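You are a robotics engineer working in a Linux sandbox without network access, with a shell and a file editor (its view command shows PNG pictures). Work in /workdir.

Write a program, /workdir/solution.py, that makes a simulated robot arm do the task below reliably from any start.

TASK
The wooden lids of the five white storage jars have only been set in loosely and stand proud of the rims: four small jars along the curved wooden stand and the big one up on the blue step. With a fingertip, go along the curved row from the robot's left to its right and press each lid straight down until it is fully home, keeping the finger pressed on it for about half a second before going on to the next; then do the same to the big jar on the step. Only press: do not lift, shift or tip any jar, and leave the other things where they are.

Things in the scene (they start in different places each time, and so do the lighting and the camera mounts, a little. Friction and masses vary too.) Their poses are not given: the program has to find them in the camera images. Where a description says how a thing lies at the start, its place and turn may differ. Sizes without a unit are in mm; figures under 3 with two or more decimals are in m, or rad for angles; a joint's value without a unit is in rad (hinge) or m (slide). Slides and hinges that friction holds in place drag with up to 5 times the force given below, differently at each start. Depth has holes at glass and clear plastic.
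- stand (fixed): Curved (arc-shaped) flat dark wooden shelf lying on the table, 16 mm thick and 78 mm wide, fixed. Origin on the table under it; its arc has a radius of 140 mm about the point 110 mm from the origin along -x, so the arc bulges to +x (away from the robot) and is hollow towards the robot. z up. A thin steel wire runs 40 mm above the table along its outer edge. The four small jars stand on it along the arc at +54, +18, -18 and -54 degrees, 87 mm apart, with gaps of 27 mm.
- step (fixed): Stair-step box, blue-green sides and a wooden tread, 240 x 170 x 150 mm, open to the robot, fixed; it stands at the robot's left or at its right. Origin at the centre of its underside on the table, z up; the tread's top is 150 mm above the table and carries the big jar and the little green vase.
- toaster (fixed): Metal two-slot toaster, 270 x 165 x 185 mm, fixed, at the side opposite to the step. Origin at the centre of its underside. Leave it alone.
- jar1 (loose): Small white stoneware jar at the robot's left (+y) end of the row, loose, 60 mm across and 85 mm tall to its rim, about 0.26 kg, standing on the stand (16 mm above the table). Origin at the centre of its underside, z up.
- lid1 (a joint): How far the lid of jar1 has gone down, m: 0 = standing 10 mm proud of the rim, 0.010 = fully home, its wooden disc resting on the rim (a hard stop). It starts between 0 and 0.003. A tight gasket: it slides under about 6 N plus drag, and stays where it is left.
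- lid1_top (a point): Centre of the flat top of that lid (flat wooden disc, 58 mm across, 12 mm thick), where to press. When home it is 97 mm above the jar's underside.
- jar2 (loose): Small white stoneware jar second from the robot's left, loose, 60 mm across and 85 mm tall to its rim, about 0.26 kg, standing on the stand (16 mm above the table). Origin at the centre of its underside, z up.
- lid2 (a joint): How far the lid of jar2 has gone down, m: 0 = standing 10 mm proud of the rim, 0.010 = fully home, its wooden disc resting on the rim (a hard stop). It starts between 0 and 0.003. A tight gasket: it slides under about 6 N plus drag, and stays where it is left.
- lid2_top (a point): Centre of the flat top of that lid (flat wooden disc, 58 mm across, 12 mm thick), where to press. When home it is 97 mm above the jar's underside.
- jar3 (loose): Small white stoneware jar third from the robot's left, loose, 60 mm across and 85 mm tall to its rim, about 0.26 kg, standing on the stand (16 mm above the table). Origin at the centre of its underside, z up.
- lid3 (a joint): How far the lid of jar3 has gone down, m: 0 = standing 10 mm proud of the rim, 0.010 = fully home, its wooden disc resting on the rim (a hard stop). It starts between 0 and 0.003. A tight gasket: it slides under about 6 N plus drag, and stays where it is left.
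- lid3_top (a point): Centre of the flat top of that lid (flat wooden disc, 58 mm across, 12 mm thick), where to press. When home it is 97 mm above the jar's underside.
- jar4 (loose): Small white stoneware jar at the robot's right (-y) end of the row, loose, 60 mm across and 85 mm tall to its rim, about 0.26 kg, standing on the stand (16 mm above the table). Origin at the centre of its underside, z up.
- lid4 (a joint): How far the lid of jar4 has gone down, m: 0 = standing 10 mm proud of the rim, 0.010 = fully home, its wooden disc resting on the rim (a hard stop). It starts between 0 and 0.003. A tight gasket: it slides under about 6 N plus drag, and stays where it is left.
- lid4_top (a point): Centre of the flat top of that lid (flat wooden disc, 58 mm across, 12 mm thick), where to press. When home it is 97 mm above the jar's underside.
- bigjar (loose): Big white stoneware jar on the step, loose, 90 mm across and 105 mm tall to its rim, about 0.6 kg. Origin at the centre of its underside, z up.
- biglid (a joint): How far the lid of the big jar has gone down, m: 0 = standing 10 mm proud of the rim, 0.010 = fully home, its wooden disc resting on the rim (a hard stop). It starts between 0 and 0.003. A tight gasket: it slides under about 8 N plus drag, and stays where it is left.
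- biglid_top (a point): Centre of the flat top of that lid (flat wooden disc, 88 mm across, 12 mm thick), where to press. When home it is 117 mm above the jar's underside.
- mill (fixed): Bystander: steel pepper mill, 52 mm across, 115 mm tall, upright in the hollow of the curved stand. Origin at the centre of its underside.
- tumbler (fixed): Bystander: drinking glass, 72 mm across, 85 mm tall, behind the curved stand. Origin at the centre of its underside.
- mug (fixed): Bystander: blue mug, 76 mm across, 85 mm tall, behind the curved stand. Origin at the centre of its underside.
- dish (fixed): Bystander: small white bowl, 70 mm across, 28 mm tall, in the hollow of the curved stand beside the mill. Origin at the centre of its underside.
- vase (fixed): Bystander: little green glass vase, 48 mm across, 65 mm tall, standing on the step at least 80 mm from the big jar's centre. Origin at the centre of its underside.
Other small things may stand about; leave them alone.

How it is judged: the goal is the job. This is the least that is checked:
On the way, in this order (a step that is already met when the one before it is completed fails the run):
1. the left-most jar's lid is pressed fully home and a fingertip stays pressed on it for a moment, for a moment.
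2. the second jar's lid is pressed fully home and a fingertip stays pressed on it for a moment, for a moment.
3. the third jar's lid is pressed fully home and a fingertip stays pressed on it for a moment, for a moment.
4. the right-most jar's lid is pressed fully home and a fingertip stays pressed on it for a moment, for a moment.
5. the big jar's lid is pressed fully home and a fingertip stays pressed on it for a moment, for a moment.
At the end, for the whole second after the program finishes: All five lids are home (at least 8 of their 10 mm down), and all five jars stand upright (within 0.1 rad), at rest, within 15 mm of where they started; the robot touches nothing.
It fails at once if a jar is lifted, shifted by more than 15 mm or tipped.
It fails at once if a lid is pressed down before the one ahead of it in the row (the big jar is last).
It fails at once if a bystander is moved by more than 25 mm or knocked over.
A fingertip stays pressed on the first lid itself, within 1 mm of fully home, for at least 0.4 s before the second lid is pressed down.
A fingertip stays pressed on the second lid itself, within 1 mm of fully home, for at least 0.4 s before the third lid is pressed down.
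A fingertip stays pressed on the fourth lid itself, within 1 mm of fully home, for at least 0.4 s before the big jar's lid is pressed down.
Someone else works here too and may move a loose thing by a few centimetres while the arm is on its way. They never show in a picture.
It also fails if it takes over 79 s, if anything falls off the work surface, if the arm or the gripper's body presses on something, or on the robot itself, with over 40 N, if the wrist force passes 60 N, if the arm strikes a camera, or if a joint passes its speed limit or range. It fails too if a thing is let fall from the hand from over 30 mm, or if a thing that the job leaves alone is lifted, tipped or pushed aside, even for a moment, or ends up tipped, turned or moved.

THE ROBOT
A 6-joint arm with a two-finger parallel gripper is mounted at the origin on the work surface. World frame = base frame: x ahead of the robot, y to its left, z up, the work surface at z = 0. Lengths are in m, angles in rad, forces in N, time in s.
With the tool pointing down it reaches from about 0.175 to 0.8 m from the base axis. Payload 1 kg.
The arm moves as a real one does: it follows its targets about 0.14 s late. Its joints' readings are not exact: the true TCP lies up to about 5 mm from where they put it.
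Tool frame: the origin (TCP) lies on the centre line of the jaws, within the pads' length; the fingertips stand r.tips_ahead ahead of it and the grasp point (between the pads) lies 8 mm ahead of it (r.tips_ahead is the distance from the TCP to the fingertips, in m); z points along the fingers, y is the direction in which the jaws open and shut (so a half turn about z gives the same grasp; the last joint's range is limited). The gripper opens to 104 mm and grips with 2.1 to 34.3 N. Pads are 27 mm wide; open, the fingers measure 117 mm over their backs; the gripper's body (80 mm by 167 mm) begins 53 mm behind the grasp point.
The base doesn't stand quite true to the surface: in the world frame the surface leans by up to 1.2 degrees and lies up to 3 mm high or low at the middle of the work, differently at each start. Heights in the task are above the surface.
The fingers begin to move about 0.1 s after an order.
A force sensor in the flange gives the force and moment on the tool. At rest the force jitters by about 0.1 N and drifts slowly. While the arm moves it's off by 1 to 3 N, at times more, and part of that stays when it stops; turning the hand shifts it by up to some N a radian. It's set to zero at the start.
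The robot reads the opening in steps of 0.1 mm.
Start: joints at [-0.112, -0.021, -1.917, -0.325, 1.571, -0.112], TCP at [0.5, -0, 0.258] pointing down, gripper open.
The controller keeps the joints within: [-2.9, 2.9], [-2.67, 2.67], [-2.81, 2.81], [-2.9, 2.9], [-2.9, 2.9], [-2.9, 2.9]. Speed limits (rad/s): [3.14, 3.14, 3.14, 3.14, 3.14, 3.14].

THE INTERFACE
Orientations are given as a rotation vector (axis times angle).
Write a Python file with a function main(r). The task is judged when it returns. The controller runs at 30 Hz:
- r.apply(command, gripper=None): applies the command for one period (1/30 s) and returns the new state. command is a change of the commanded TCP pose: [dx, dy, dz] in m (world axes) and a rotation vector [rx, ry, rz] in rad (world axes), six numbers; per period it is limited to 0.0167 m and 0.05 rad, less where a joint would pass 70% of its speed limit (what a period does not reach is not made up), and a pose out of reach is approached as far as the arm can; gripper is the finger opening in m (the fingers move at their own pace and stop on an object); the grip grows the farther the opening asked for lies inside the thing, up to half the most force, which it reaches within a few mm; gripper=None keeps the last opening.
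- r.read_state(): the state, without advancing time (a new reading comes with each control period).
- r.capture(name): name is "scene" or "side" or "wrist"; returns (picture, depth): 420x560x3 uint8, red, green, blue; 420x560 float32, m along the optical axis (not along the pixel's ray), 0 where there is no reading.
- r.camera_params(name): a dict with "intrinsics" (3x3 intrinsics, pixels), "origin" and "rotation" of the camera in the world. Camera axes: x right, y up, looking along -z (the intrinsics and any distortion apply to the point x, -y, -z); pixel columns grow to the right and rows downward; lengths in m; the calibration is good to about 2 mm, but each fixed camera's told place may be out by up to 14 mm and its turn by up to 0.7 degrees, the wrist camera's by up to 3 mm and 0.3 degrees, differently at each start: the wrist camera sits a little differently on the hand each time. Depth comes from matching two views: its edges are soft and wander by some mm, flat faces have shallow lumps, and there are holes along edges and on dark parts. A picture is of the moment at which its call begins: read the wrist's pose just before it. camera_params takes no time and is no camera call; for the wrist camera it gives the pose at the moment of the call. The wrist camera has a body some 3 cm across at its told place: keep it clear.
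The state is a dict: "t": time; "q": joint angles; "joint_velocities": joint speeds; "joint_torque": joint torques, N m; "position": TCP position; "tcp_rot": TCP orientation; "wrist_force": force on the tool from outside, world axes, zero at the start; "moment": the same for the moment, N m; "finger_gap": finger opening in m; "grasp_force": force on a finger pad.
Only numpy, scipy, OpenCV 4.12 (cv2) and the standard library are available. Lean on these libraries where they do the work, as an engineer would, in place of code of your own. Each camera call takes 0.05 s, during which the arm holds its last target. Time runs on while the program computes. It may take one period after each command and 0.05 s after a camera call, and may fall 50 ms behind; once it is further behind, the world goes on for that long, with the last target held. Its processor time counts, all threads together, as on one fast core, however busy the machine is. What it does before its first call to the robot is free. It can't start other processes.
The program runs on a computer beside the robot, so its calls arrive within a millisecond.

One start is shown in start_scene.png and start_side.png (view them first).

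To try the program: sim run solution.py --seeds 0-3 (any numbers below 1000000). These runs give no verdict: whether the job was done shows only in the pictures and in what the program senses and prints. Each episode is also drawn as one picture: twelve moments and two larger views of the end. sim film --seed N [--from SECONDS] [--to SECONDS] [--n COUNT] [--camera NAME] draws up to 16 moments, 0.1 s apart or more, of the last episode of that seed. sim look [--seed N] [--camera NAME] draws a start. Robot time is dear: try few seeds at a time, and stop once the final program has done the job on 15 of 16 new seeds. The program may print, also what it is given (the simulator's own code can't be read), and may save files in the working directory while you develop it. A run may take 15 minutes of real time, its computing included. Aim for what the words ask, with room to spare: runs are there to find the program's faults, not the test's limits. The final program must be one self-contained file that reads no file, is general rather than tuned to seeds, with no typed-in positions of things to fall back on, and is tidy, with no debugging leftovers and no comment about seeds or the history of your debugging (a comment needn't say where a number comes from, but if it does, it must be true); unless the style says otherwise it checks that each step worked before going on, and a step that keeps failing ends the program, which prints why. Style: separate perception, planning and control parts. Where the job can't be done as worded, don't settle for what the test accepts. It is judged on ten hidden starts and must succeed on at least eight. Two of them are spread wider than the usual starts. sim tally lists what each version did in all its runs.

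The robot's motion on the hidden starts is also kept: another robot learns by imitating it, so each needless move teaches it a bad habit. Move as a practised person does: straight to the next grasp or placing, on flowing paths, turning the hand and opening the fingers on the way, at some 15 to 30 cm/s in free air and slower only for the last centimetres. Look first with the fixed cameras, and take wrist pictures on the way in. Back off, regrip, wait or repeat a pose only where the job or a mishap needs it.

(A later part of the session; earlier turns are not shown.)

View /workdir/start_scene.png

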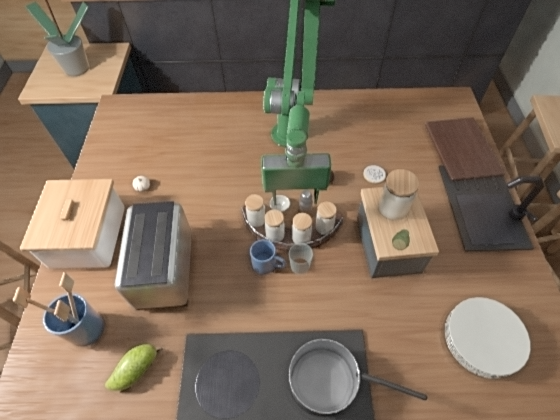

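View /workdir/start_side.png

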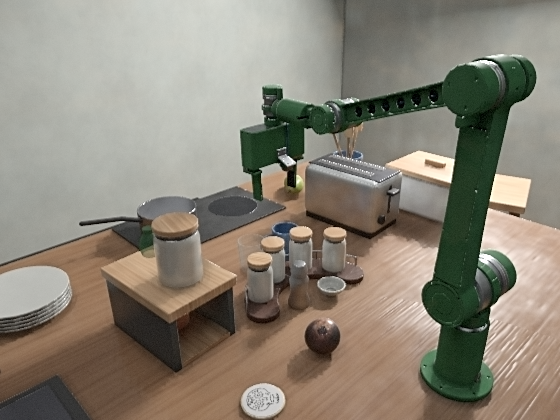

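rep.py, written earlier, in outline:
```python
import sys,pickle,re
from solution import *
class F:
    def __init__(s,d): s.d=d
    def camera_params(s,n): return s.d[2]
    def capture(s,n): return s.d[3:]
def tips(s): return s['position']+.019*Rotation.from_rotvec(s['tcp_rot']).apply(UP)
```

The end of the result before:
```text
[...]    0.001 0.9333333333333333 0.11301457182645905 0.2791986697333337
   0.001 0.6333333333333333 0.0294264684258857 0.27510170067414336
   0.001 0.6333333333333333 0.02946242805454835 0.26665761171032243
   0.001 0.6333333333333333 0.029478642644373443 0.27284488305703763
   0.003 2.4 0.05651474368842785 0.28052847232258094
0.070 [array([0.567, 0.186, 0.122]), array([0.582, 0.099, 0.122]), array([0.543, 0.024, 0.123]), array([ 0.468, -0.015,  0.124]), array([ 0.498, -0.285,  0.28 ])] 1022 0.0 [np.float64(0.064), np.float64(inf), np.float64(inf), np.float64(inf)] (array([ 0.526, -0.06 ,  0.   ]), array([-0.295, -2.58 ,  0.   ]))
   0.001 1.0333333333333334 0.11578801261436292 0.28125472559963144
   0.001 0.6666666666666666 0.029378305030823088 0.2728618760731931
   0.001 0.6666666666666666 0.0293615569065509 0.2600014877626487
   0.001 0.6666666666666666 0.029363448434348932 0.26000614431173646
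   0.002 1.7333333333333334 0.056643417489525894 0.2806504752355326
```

```bash
cd /workdir; sim run dev.py --seeds 0-1 | python3 rep.py
cat > tr.py <<'E'
from rep import *
import glob
fn=sys.argv[1] if sys.argv[1].endswith('pkl') else sorted(glob.glob('logs/*'))[int(sys.argv[1])]
L=pickle.load(open(fn,'rb'));c=np.zeros(3);pv=None
for d,s in L['steps']:
    c=c+d[:3];p=tips(s)
    if float(sys.argv[2])<s['t']<float(sys.argv[3]): print('%.2f'%s['t'],d[:3]*1e3,p*1e3,'v %.0f'%(1e3*np.linalg.norm(p-pv[0])/(s['t']-pv[1])),s['wrist_force'],1e3*(Rotation.from_rotvec(s['tcp_rot'])*Rotation.from_rotvec([np.pi,0,0]).inv()).as_rotvec())
    pv=p,s['t']
E
python3 tr.py 0 0.6 5.2
```

```text
seed 0: ran (19.49 s, 0.11 s of it while the program computed)
  peaks (forces smoothed over 0.04 s; joint_speed as a share of its limit): {'wrist_N': 39.77, 'joint_speed': 0.27}
    lid 4 was not seen from above; trying again
    LOG logs/1799217744094163847.pkl
    t0 0.24 yaw 0 minclear 60 looks 1:3 2:1 3:1 4:MISS0 4:2 big:5
    lid 1       r0.56 off [ 2.8 -1.2 -0.3] proud 10.0 travel 10.3 after 0.3 drag 13 peak 30 lat 7.1 drift 1.4 tilt 0.018 home 1.18s press 2.5s
    lid 2       r0.56 off [ 3.  -0.3 -0.2] proud 9.1 travel 9.3 after 0.4 drag 6 peak 21 lat 7.1 drift 1.3 tilt 0.025 home 0.88s press 2.1s
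    lid 3       r0.52 off [ 2.6 -0.3  0.1] proud 9.6 travel 9.9 after 0.2 drag 11 peak 30 lat 7.9 drift 2.0 tilt 0.021 home 1.15s press 2.5s
    lid 4       r0.44 off [ 3.3 -1.4 -0. ] proud 8.9 travel 9.2 after 0.5 drag 13 peak 39 lat 9.1 drift 1.7 tilt 0.018 home 1.28s press 2.5s
    the big lid r0.62 off [ 2.8 -0.8 -0.7] proud 8.1 travel 8.1 after 0.4 drag 13 peak 30 lat 6.5 drift 1.5 tilt 0.009 home 1.52s press 2.9s
seed 1: ran (18.87 s, 0.07 s of it while the program computed)
  peaks (forces smoothed over 0.04 s; joint_speed as a share of its limit): {'wrist_N': 32.73, 'joint_speed': 0.24}
    LOG logs/1799217742751276768.pkl
    t0 0.13 yaw 0 minclear 39 looks 1:7 2:3 3:3 4:0 big:9
    lid 1       r0.56 off [2.9 0.2 0.4] proud 7.7 travel 8.2 after 0.2 drag 12 peak 32 lat 8.1 drift 2.3 tilt 0.023 home 1.25s press 2.5s
    lid 2       r0.58 off [ 2.4  1.2 -0.1] proud 9.5 travel 9.8 after 0.3 drag 13 peak 27 lat 7.4 drift 1.7 tilt 0.023 home 1.12s press 2.5s
    lid 3       r0.57 off [ 2.8 -0.6  0.2] proud 9.7 travel 10.2 after 0.0 drag 9 peak 23 lat 6.1 drift 1.7 tilt 0.019 home 0.98s press 2.2s
    lid 4       r0.52 off [ 3.1 -0.2  0.6] proud 7.5 travel 7.9 after 0.3 drag 13 peak 27 lat 6.7 drift 2.2 tilt 0.030 home 1.02s press 2.2s
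    the big lid r0.67 off [ 2.3 -0.1 -0.4] proud 8.0 travel 7.9 after 0.5 drag 11 peak 28 lat 7.6 drift 1.2 tilt 0.010 home 1.55s press 3.0s
2 run
0.63 [ 1.5  8.4 -3.8] [510.8  63.2 215.7] v 271 [-0.4  0.2 -0.5] [-0.6  3.3  0.2]
0.67 [ 1.5  8.3 -4. ] [512.3  71.6 212.4] v 274 [-0.5  0.  -0.4] [-0.6  3.3  0.2]
0.70 [ 1.5  8.2 -4.2] [513.8  80.  209. ] v 278 [ 0.3 -0.1 -0.6] [-0.7  3.3  0.1]
0.73 [ 1.4  8.1 -4.4] [515.3  88.5 205.4] v 280 [-0.3  0.4 -1. ] [-0.7  3.3  0.1]
0.77 [ 1.4  7.9 -4.7] [516.7  97.  201.6] v 282 [0.4 0.5 0.1] [-0.7  3.2  0.1]
0.80 [ 1.4  7.7 -5.1] [518.1 105.5 197.6] v 285 [-0.1 -0.6  0.5] [-0.8  3.1  0.2]
0.83 [ 1.3  7.4 -5.5] [519.5 114.1 193.5] v 289 [-0.5 -0.2  0.7] [-0.8  3.   0.4]
0.87 [ 1.2  7.  -5.9] [520.8 122.6 189. ] v 291 [-0.   0.1 -0. ] [-0.9  2.8  0.9]
0.95 [ 0.9  6.5 -5.3] [523.  142.3 177. ] v 278 [ 0.4  0.6 -0.4] [3.2 5.4 2.3]
0.98 [ 0.5  5.8 -4.8] [523.6 147.1 173.1] v 186 [ 0.1 -0.2  0. ] [2.  5.9 2. ]
1.02 [ 0.2  4.7 -4.6] [524.6 151.6 169.7] v 171 [ 0.2 -0.5  0.9] [0.4 4.5 1.4]
1.05 [ 0.1  3.5 -4.5] [525.6 156.4 166.2] v 180 [-0.3 -0.4  1.2] [-0.4  3.4  1.3]
1.08 [ 0.   2.4 -4.4] [526.1 161.4 162.2] v 193 [-0.3  0.2  0.9] [0.4 3.2 0.9]
1.12 [-0.   1.3 -3.9] [526.4 166.3 157.9] v 195 [-0.4 -0.1 -0.1] [1.7 3.7 1.4]
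1.15 [-0.   0.6 -3.2] [526.8 170.5 153.9] v 174 [-0.6 -0.1 -0.8] [2.6 3.3 1.6]
1.18 [-0.   0.2 -2.3] [527.4 173.7 150.3] v 147 [-0.3  0.4  0.3] [3.1 2.  1.6]
1.22 [-0.   0.  -1.4] [527.7 176.1 146.7] v 130 [0.1 0.4 0.4] [3.2 1.6 1.7]
1.25 [ 0.  0. -1.] [527.7 177.7 143.2] v 114 [0.3 0.3 0.3] [3.2 1.8 2. ]
1.28 [ 0.  0. -1.] [527.7 178.5 140.3] v 91 [0.2 0.6 0.3] [2.5 1.9 1.9]
1.32 [ 0.  0. -1.] [527.8 178.9 138. ] v 70 [0.  0.2 0.7] [2.  1.7 1.8]
1.35 [ 0.  0. -1.] [528.  179.  136.3] v 53 [ 0.1 -0.1  0.4] [1.7 1.3 1.5]
1.38 [ 0.  0. -1.] [528.2 179.  134.8] v 43 [0.4 0.4 0.6] [1.5 0.7 1.2]
1.42 [ 0.  0. -1.] [528.3 178.9 133.6] v 37 [0.4 0.1 0.3] [0.8 0.1 1. ]
1.45 [ 0.  0. -1.] [528.4 178.7 132.5] v 35 [0.5 0.4 0.1] [-0.1 -0.3  1. ]
1.48 [ 0.  0. -1.] [528.5 178.5 131.4] v 33 [0.4 0.1 0.7] [-1.1 -0.8  1. ]
1.52 [ 0.  0. -1.] [528.6 178.4 130.3] v 32 [-0.1 -0.1  0.6] [-1.7 -1.   1. ]
1.55 [ 0.  0. -1.] [528.6 178.4 129.2] v 32 [0.4 0.3 0.6] [-1.4 -0.9  0.9]
1.58 [ 0.  0. -1.] [528.5 178.4 128.2] v 32 [-0.   0.4  0.3] [-1.1 -0.9  0.9]
1.62 [ 0.  0. -1.] [528.6 178.3 127.1] v 31 [0.1 0.8 0.4] [-1.2 -0.9  0.7]
1.65 [ 0.  0. -1.] [528.6 178.2 126.1] v 32 [-0.1  0.6  0.5] [-1.1 -0.8  0.5]
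1.68 [ 0.  0. -1.] [528.6 178.1 125. ] v 31 [-0.   0.1  0.4] [-1.1 -0.7  0.4]
1.72 [ 0.  0. -1.] [528.6 178.  124. ] v 31 [-0.   0.   0.5] [-1.1 -0.7  0.2]
1.75 [ 0.  0. -1.] [528.6 178.  123. ] v 31 [-0.1  0.1  0.5] [-1.1 -0.6 -0. ]
1.78 [ 0.  0. -1.] [528.6 177.9 121.9] v 31 [-0.2  0.2  0.4] [-0.9 -0.6 -0.1]
1.82 [ 0.  0. -1.] [528.6 177.9 120.9] v 31 [-0.1  0.3  0.4] [-0.8 -0.5 -0.1]
1.85 [ 0.  0. -1.] [528.6 177.8 119.9] v 31 [0.1 0.4 1. ] [-0.7 -0.4 -0.2]
1.88 [ 0.  0. -1.] [529.3 178.  119.8] v 20 [-1.6  0.1  5.1] [ 0.2 -3.1 -0.1]
1.92 [-1.7 -0.4 -1. ] [529.9 178.2 119.9] v 21 [-2.7 -0.6  8.2] [ 1.1 -5.7  0.1]
1.95 [-1.3 -0.3 -1. ] [530.5 178.4 120. ] v 17 [-2.6 -0.4 10.2] [ 1.9 -7.8  0.5]
1.98 [-1.  -0.2 -1. ] [530.6 178.4 120. ] v 4 [-3.2 -0.6 11.6] [ 2.1 -8.3  0.7]
2.02 [-0.7 -0.2 -1. ] [530.6 178.4 120. ] v 2 [-3.3 -0.4 12.3] [ 2.  -8.   0.7]
2.05 [-0.6 -0.1 -1. ] [530.3 178.3 119.7] v 12 [-3.1 -0.4 12.9] [ 1.7 -6.6  0.7]
2.08 [-0.2 -0.1 -1. ] [529.7 178.1 119.1] v 25 [-3.  -0.3 12.5] [ 0.9 -4.3  0.7]
2.12 [ 0.2  0.  -1. ] [529.1 178.  118.4] v 28 [-3.2 -0.7 12.4] [ 0.3 -2.2  0.7]
2.15 [ 0.1  0.  -1. ] [528.7 177.9 117.7] v 25 [-2.5 -0.2 12.4] [-0.2 -0.9  0.4]
2.18 [-0.1 -0.  -1. ] [528.6 177.8 117.1] v 20 [-1.5  0.  12.1] [-0.2 -0.4  0.1]
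2.22 [-0.3 -0.1 -1. ] [528.6 177.8 116.3] v 22 [-1.4 -0.6 12.5] [-0.1 -0.3  0.1]
2.25 [-0.1 -0.  -1. ] [528.6 177.8 115.5] v 25 [-0.9 -0.1 12.6] [-0.  -0.3  0. ]
2.28 [ 0.  0. -1.] [528.5 177.8 114.6] v 26 [-0.6  0.1 13. ] [ 0.1 -0.2  0. ]
2.32 [-0. -0. -1.] [528.5 177.8 113.8] v 26 [-0.7  0.3 13. ] [ 0.1 -0.1 -0. ]
2.35 [-0. -0. -1.] [528.5 177.8 112.8] v 28 [-0.8  0.  12.9] [ 0.2 -0.1 -0.1]
2.38 [ 0. -0. -1.] [528.5 177.8 111.9] v 29 [-0.7  0.1 13.5] [ 0.3 -0.  -0.1]
2.42 [ 0.  0. -1.] [529.2 178.  111.9] v 23 [-5.  -1.1 19. ] [ 1.3 -3.7 -0. ]
2.45 [-1.8 -0.4 -1. ] [530.  178.3 112.1] v 23 [-5.9 -1.4 21.5] [ 2.3 -6.8  0.3]
2.48 [-1.3 -0.3 -1. ] [530.4 178.4 112.2] v 15 [-5.7 -1.  22. ] [ 3.  -8.7  0.9]
2.52 [-0.9 -0.2 -1. ] [530.3 178.4 112.1] v 5 [-6.2 -1.4 22. ] [ 2.9 -8.6  1. ]
2.55 [-0.6 -0.1 -1. ] [529.9 178.2 112. ] v 13 [-5.7 -1.2 21.9] [ 2.5 -7.8  1. ]
2.58 [-0.5 -0.1 -1. ] [529.7 178.2 111.9] v 6 [-6.2 -1.2 23.4] [ 2.2 -6.9  1. ]
2.62 [-0.6 -0.1 -1. ] [529.8 178.2 112. ] v 2 [-5.9 -1.3 23.2] [ 2.  -6.1  1. ]
2.65 [-0.8 -0.2 -1. ] [529.9 178.3 112. ] v 5 [-5.8 -1.1 23.7] [ 2.  -5.8  1. ]
2.68 [-0.8 -0.2 -1. ] [529.8 178.2 111.9] v 3 [-6.7 -1.6 26.9] [ 2.  -5.9  1. ]
2.72 [ 0. -0.  0.] [529.8 178.2 111.9] v 2 [-6.9 -1.6 28.2] [ 2.  -5.8  1. ]
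2.75 [-0.1 -0.   0. ] [529.7 178.2 111.8] v 2 [-7.  -1.7 29.4] [ 2.  -5.7  0.8]
2.78 [-0.1 -0.   0. ] [529.7 178.2 111.8] v 1 [-7.2 -1.5 30.4] [ 1.9 -5.6  0.8]
2.82 [-0.2 -0.  -0. ] [529.7 178.2 111.8] v 1 [-7.6 -1.8 31. ] [ 2.  -5.7  0.7]
2.85 [-0.2 -0.  -0. ] [529.7 178.2 111.8] v 1 [-7.3 -1.7 31.7] [ 2.  -5.8  0.7]
2.88 [-0.1 -0.   0. ] [529.6 178.2 111.8] v 1 [-7.8 -1.6 31.9] [ 2.  -5.8  0.7]
2.97 [-0.1 -0.   0. ] [529.4 178.1 111.7] v 3 [-7.5 -1.6 31.9] [ 1.8 -5.6  0.5]
3.00 [-0.1 -0.   0. ] [529.3 178.1 111.7] v 3 [-7.7 -1.6 32. ] [ 1.8 -5.6  0.4]
3.03 [-0.2 -0.   0. ] [529.2 178.1 111.7] v 3 [-6.8 -1.3 31.8] [ 1.7 -5.5  0.3]
3.07 [-0.1 -0.   0. ] [529.1 178.  111.7] v 3 [-7.1 -1.6 31.7] [ 1.7 -5.5  0.3]
3.10 [-0.1 -0.   0. ] [529.  178.  111.7] v 3 [-6.9 -1.4 31.6] [ 1.7 -5.6  0.2]
3.13 [0.1 0.  0.1] [528.9 178.  111.7] v 3 [-6.7 -1.4 31.6] [ 1.7 -5.7  0.2]
3.17 [0.2 0.  0.3] [528.8 177.9 111.7] v 3 [-6.2 -1.4 30.9] [ 1.6 -5.8  0.2]
3.20 [0.3 0.1 0.6] [528.8 177.9 111.7] v 2 [-5.5 -1.  30.4] [ 1.7 -5.9  0.2]
3.23 [0.5 0.1 0.8] [528.7 177.9 111.7] v 2 [-5.1 -1.1 29.6] [ 1.7 -6.   0.1]
3.27 [0.6 0.1 1. ] [528.7 177.9 111.7] v 1 [-4.9 -1.  28.7] [ 1.7 -6.   0.1]
3.30 [0.7 0.2 1.2] [528.6 177.9 111.7] v 2 [-4.7 -1.3 27.5] [ 1.7 -6.   0.1]
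3.33 [0.9 0.2 1.5] [528.6 177.9 111.7] v 2 [-3.6 -0.7 25.5] [ 1.7 -6.1  0.1]
3.37 [1.  0.2 1.7] [528.5 177.8 111.7] v 2 [-2.8 -0.4 23.5] [ 1.7 -6.1  0.1]
3.40 [1.1 0.3 1.9] [528.5 177.8 111.8] v 2 [-1.6 -0.2 21. ] [ 1.8 -6.2  0.1]
3.43 [1.3 0.3 2.2] [528.5 177.8 111.8] v 1 [-2.8 -0.4 21.2] [ 2.  -6.5  0. ]
3.47 [1.4 0.3 2.4] [528.6 177.9 111.8] v 2 [-3.4 -0.7 21.4] [ 2.1 -6.8  0.1]
3.50 [1.5 0.3 2.6] [528.5 177.8 111.8] v 4 [-1.   0.2 17.2] [ 2.3 -7.3  0. ]
3.53 [1.7 0.4 2.8] [528.3 177.8 111.9] v 5 [ 2.2  1.  14.3] [ 2.9 -8.8 -0.1]
3.57 [ 0.1 -0.2  3.5] [528.1 177.7 112. ] v 6 [2.6 0.9 9.4] [ 3.6 -8.6 -0.4]
3.60 [ 0.5 -0.6  4.4] [527.8 177.7 112.1] v 10 [2.9 1.  7.4] [ 4.6 -7.3 -0.7]
3.63 [ 1.1 -1.5  5.2] [527.1 177.2 112.3] v 28 [2.6 0.8 3.6] [ 3.9 -3.7 -0.3]
3.67 [ 1.7 -2.3  5.1] [526.  176.8 112.8] v 38 [1.2 0.9 0.8] [2.9 0.7 0.6]
3.70 [ 2.3 -3.2  4.9] [524.6 176.1 113.6] v 53 [-0.3  0.2 -1.5] [0.8 6.8 1.5]
3.73 [ 3.  -4.1  4.6] [524.4 175.  115.9] v 75 [-0.3  0.5 -1.3] [ 0.5 10.   1.7]
3.77 [ 3.7 -5.   4.2] [525.6 173.4 119.7] v 130 [-0.4  1.5 -1. ] [ 1.2 10.1  1.8]
3.80 [ 4.3 -5.9  3.7] [527.8 171.  124.2] v 166 [ 0.3  0.9 -0.1] [1.4 9.  1.6]
3.83 [ 4.9 -6.7  3. ] [530.5 167.9 128.8] v 187 [-0.5  0.9 -0.2] [1.7 7.9 1.2]
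3.87 [ 5.3 -7.2  2.2] [533.8 163.9 133.2] v 203 [-0.7  1.  -0.5] [1.9 7.1 0.9]
3.90 [ 5.3 -7.3  1.2] [537.7 159.  137.2] v 221 [-1.1  0.9  0. ] [2.  6.3 1. ]
3.98 [ 2.1 -2.9 -0.1] [548.7 144.2 145.8] v 245 [-0.1  1.   0.4] [0.8 2.1 0.1]
4.02 [ 2.6 -3.7 -0.8] [552.4 137.8 147.9] v 229 [ 0.1 -0.4  0.2] [-1.3  0.8 -2.3]
4.05 [ 3.1 -4.4 -1.5] [555.1 133.9 149.1] v 146 [0.  0.8 0.6] [-1.   0.7 -2.1]
4.08 [ 3.4 -4.9 -2.3] [557.3 131.7 149.6] v 96 [-0.2  0.9  0.4] [ 2.6  1.1 -0.9]
4.12 [ 2.8 -4.1 -2.5] [559.8 128.5 149.5] v 120 [0.2 0.1 1.1] [0.1 0.7 0.4]
4.15 [ 2.1 -3.2 -2.5] [562.2 125.8 148.7] v 113 [0.2 0.2 1. ] [-0.5  1.   2.8]
4.18 [ 1.5 -2.1 -2.4] [564.7 123.2 147.2] v 117 [-0.2  1.5  0.5] [3.4 2.  4. ]
4.22 [ 0.7 -1.1 -2.2] [567.5 118.2 145.4] v 179 [ 0.2 -0.9  0.4] [-1.8  1.6  3.5]
4.25 [ 0.2 -0.2 -1.5] [569.9 114.5 143.3] v 146 [ 0.1 -0.2  0.1] [0.7 2.  1.7]
4.28 [ 0.  0. -1.] [571.9 110.6 141.2] v 147 [ 0.2  0.7 -0.1] [ 1.9  2.3 -1.2]
4.32 [ 0.  0. -1.] [573.3 107.1 139.2] v 128 [ 0.7 -1.4  0. ] [-3.   2.2 -2.4]
4.35 [ 0.  0. -1.] [574.1 106.7 137.4] v 59 [-0.1  0.5  0.4] [ 0.2  2.7 -2.4]
4.38 [ 0.  0. -1.] [574.7 105.9 136. ] v 52 [0.1 0.5 0.3] [-0.6  2.4 -2.1]
4.42 [ 0.  0. -1.] [575.3 105.4 135. ] v 38 [ 0.2 -0.2  0.5] [-1.4  1.6 -1.8]
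4.45 [ 0.  0. -1.] [575.8 105.4 134.2] v 28 [-0.2 -0.1  0.4] [-1.2  0.5 -1.3]
4.48 [ 0.  0. -1.] [576.3 105.5 133.6] v 24 [-0.1  0.1  0.5] [-1.  -0.5 -1. ]
4.52 [ 0.  0. -1.] [576.7 105.6 133. ] v 22 [0.4 0.1 0.5] [-0.7 -1.7 -0.8]
4.55 [ 0.  0. -1.] [577.  105.7 132.3] v 24 [0.4 0.3 0.7] [-0.6 -2.4 -0.6]
4.58 [ 0.  0. -1.] [577.  105.8 131.3] v 29 [0.2 0.1 0.9] [-0.5 -2.5 -0.5]
4.62 [ 0.  0. -1.] [576.9 105.8 130.2] v 33 [0.1 0.  0.6] [-0.4 -2.2 -0.4]
4.65 [ 0.  0. -1.] [576.8 106.  129.1] v 34 [ 0.3 -0.4  0.8] [-0.3 -2.  -0.2]
4.68 [ 0.  0. -1.] [576.7 106.1 127.9] v 35 [0.3 0.2 0.3] [-0.3 -1.7  0. ]
4.72 [ 0.  0. -1.] [576.6 106.2 126.8] v 34 [0.2 0.2 0.3] [-0.3 -1.4  0.3]
4.75 [ 0.  0. -1.] [576.4 106.4 125.7] v 34 [0.4 0.5 0.7] [-0.2 -1.2  0.6]
4.78 [ 0.  0. -1.] [576.3 106.6 124.6] v 33 [0.2 0.2 0.3] [-0.2 -1.   0.9]
4.82 [ 0.  0. -1.] [576.2 106.9 123.5] v 33 [0.3 0.4 0.4] [-0.2 -0.9  1.3]
4.85 [ 0.  0. -1.] [576.1 107.1 122.5] v 33 [0.6 0.1 0.7] [-0.2 -0.8  1.8]
4.88 [ 0.  0. -1.] [576.  107.4 121.4] v 33 [ 0.2 -0.2  0.4] [-0.1 -0.6  2.3]
4.92 [ 0.  0. -1.] [576.2 107.6 120.7] v 23 [-2.1 -0.7  6. ] [-0.6 -1.7  2.8]
4.95 [-0.6 -0.1 -1. ] [576.9 107.9 120.8] v 23 [-2.2 -1.   6.8] [-0.4 -4.6  3.2]
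4.98 [-1.9 -0.2 -1. ] [577.5 108.1 121. ] v 21 [-2.6 -1.1  8.7] [ 0.1 -7.2  3.4]
5.02 [-1.2 -0.1 -1. ] [577.8 108.2 121. ] v 10 [-2.7 -0.5 10.1] [ 0.3 -8.5  3.4]
5.05 [-0.7 -0.1 -1. ] [577.8 108.1 121. ] v 1 [-3.1 -0.5 11. ] [ 0.2 -8.5  3.4]
5.08 [-0.6 -0.1 -1. ] [577.7 108.1 120.9] v 6 [-3.5 -0.3 12.5] [ 0.1 -7.8  3.4]
5.12 [-0.5 -0.  -1. ] [577.3 108.  120.5] v 16 [-3.  -0.7 12.9] [-0.2 -6.   3.4]
5.15 [-0.1 -0.  -1. ] [576.7 107.9 119.9] v 25 [-3.  -0.8 13. ] [-0.6 -3.8  3.2]
5.18 [ 0.1  0.  -1. ] [576.2 107.7 119.3] v 24 [-2.8 -0.4 13.1] [-0.5 -2.1  2.9]
```

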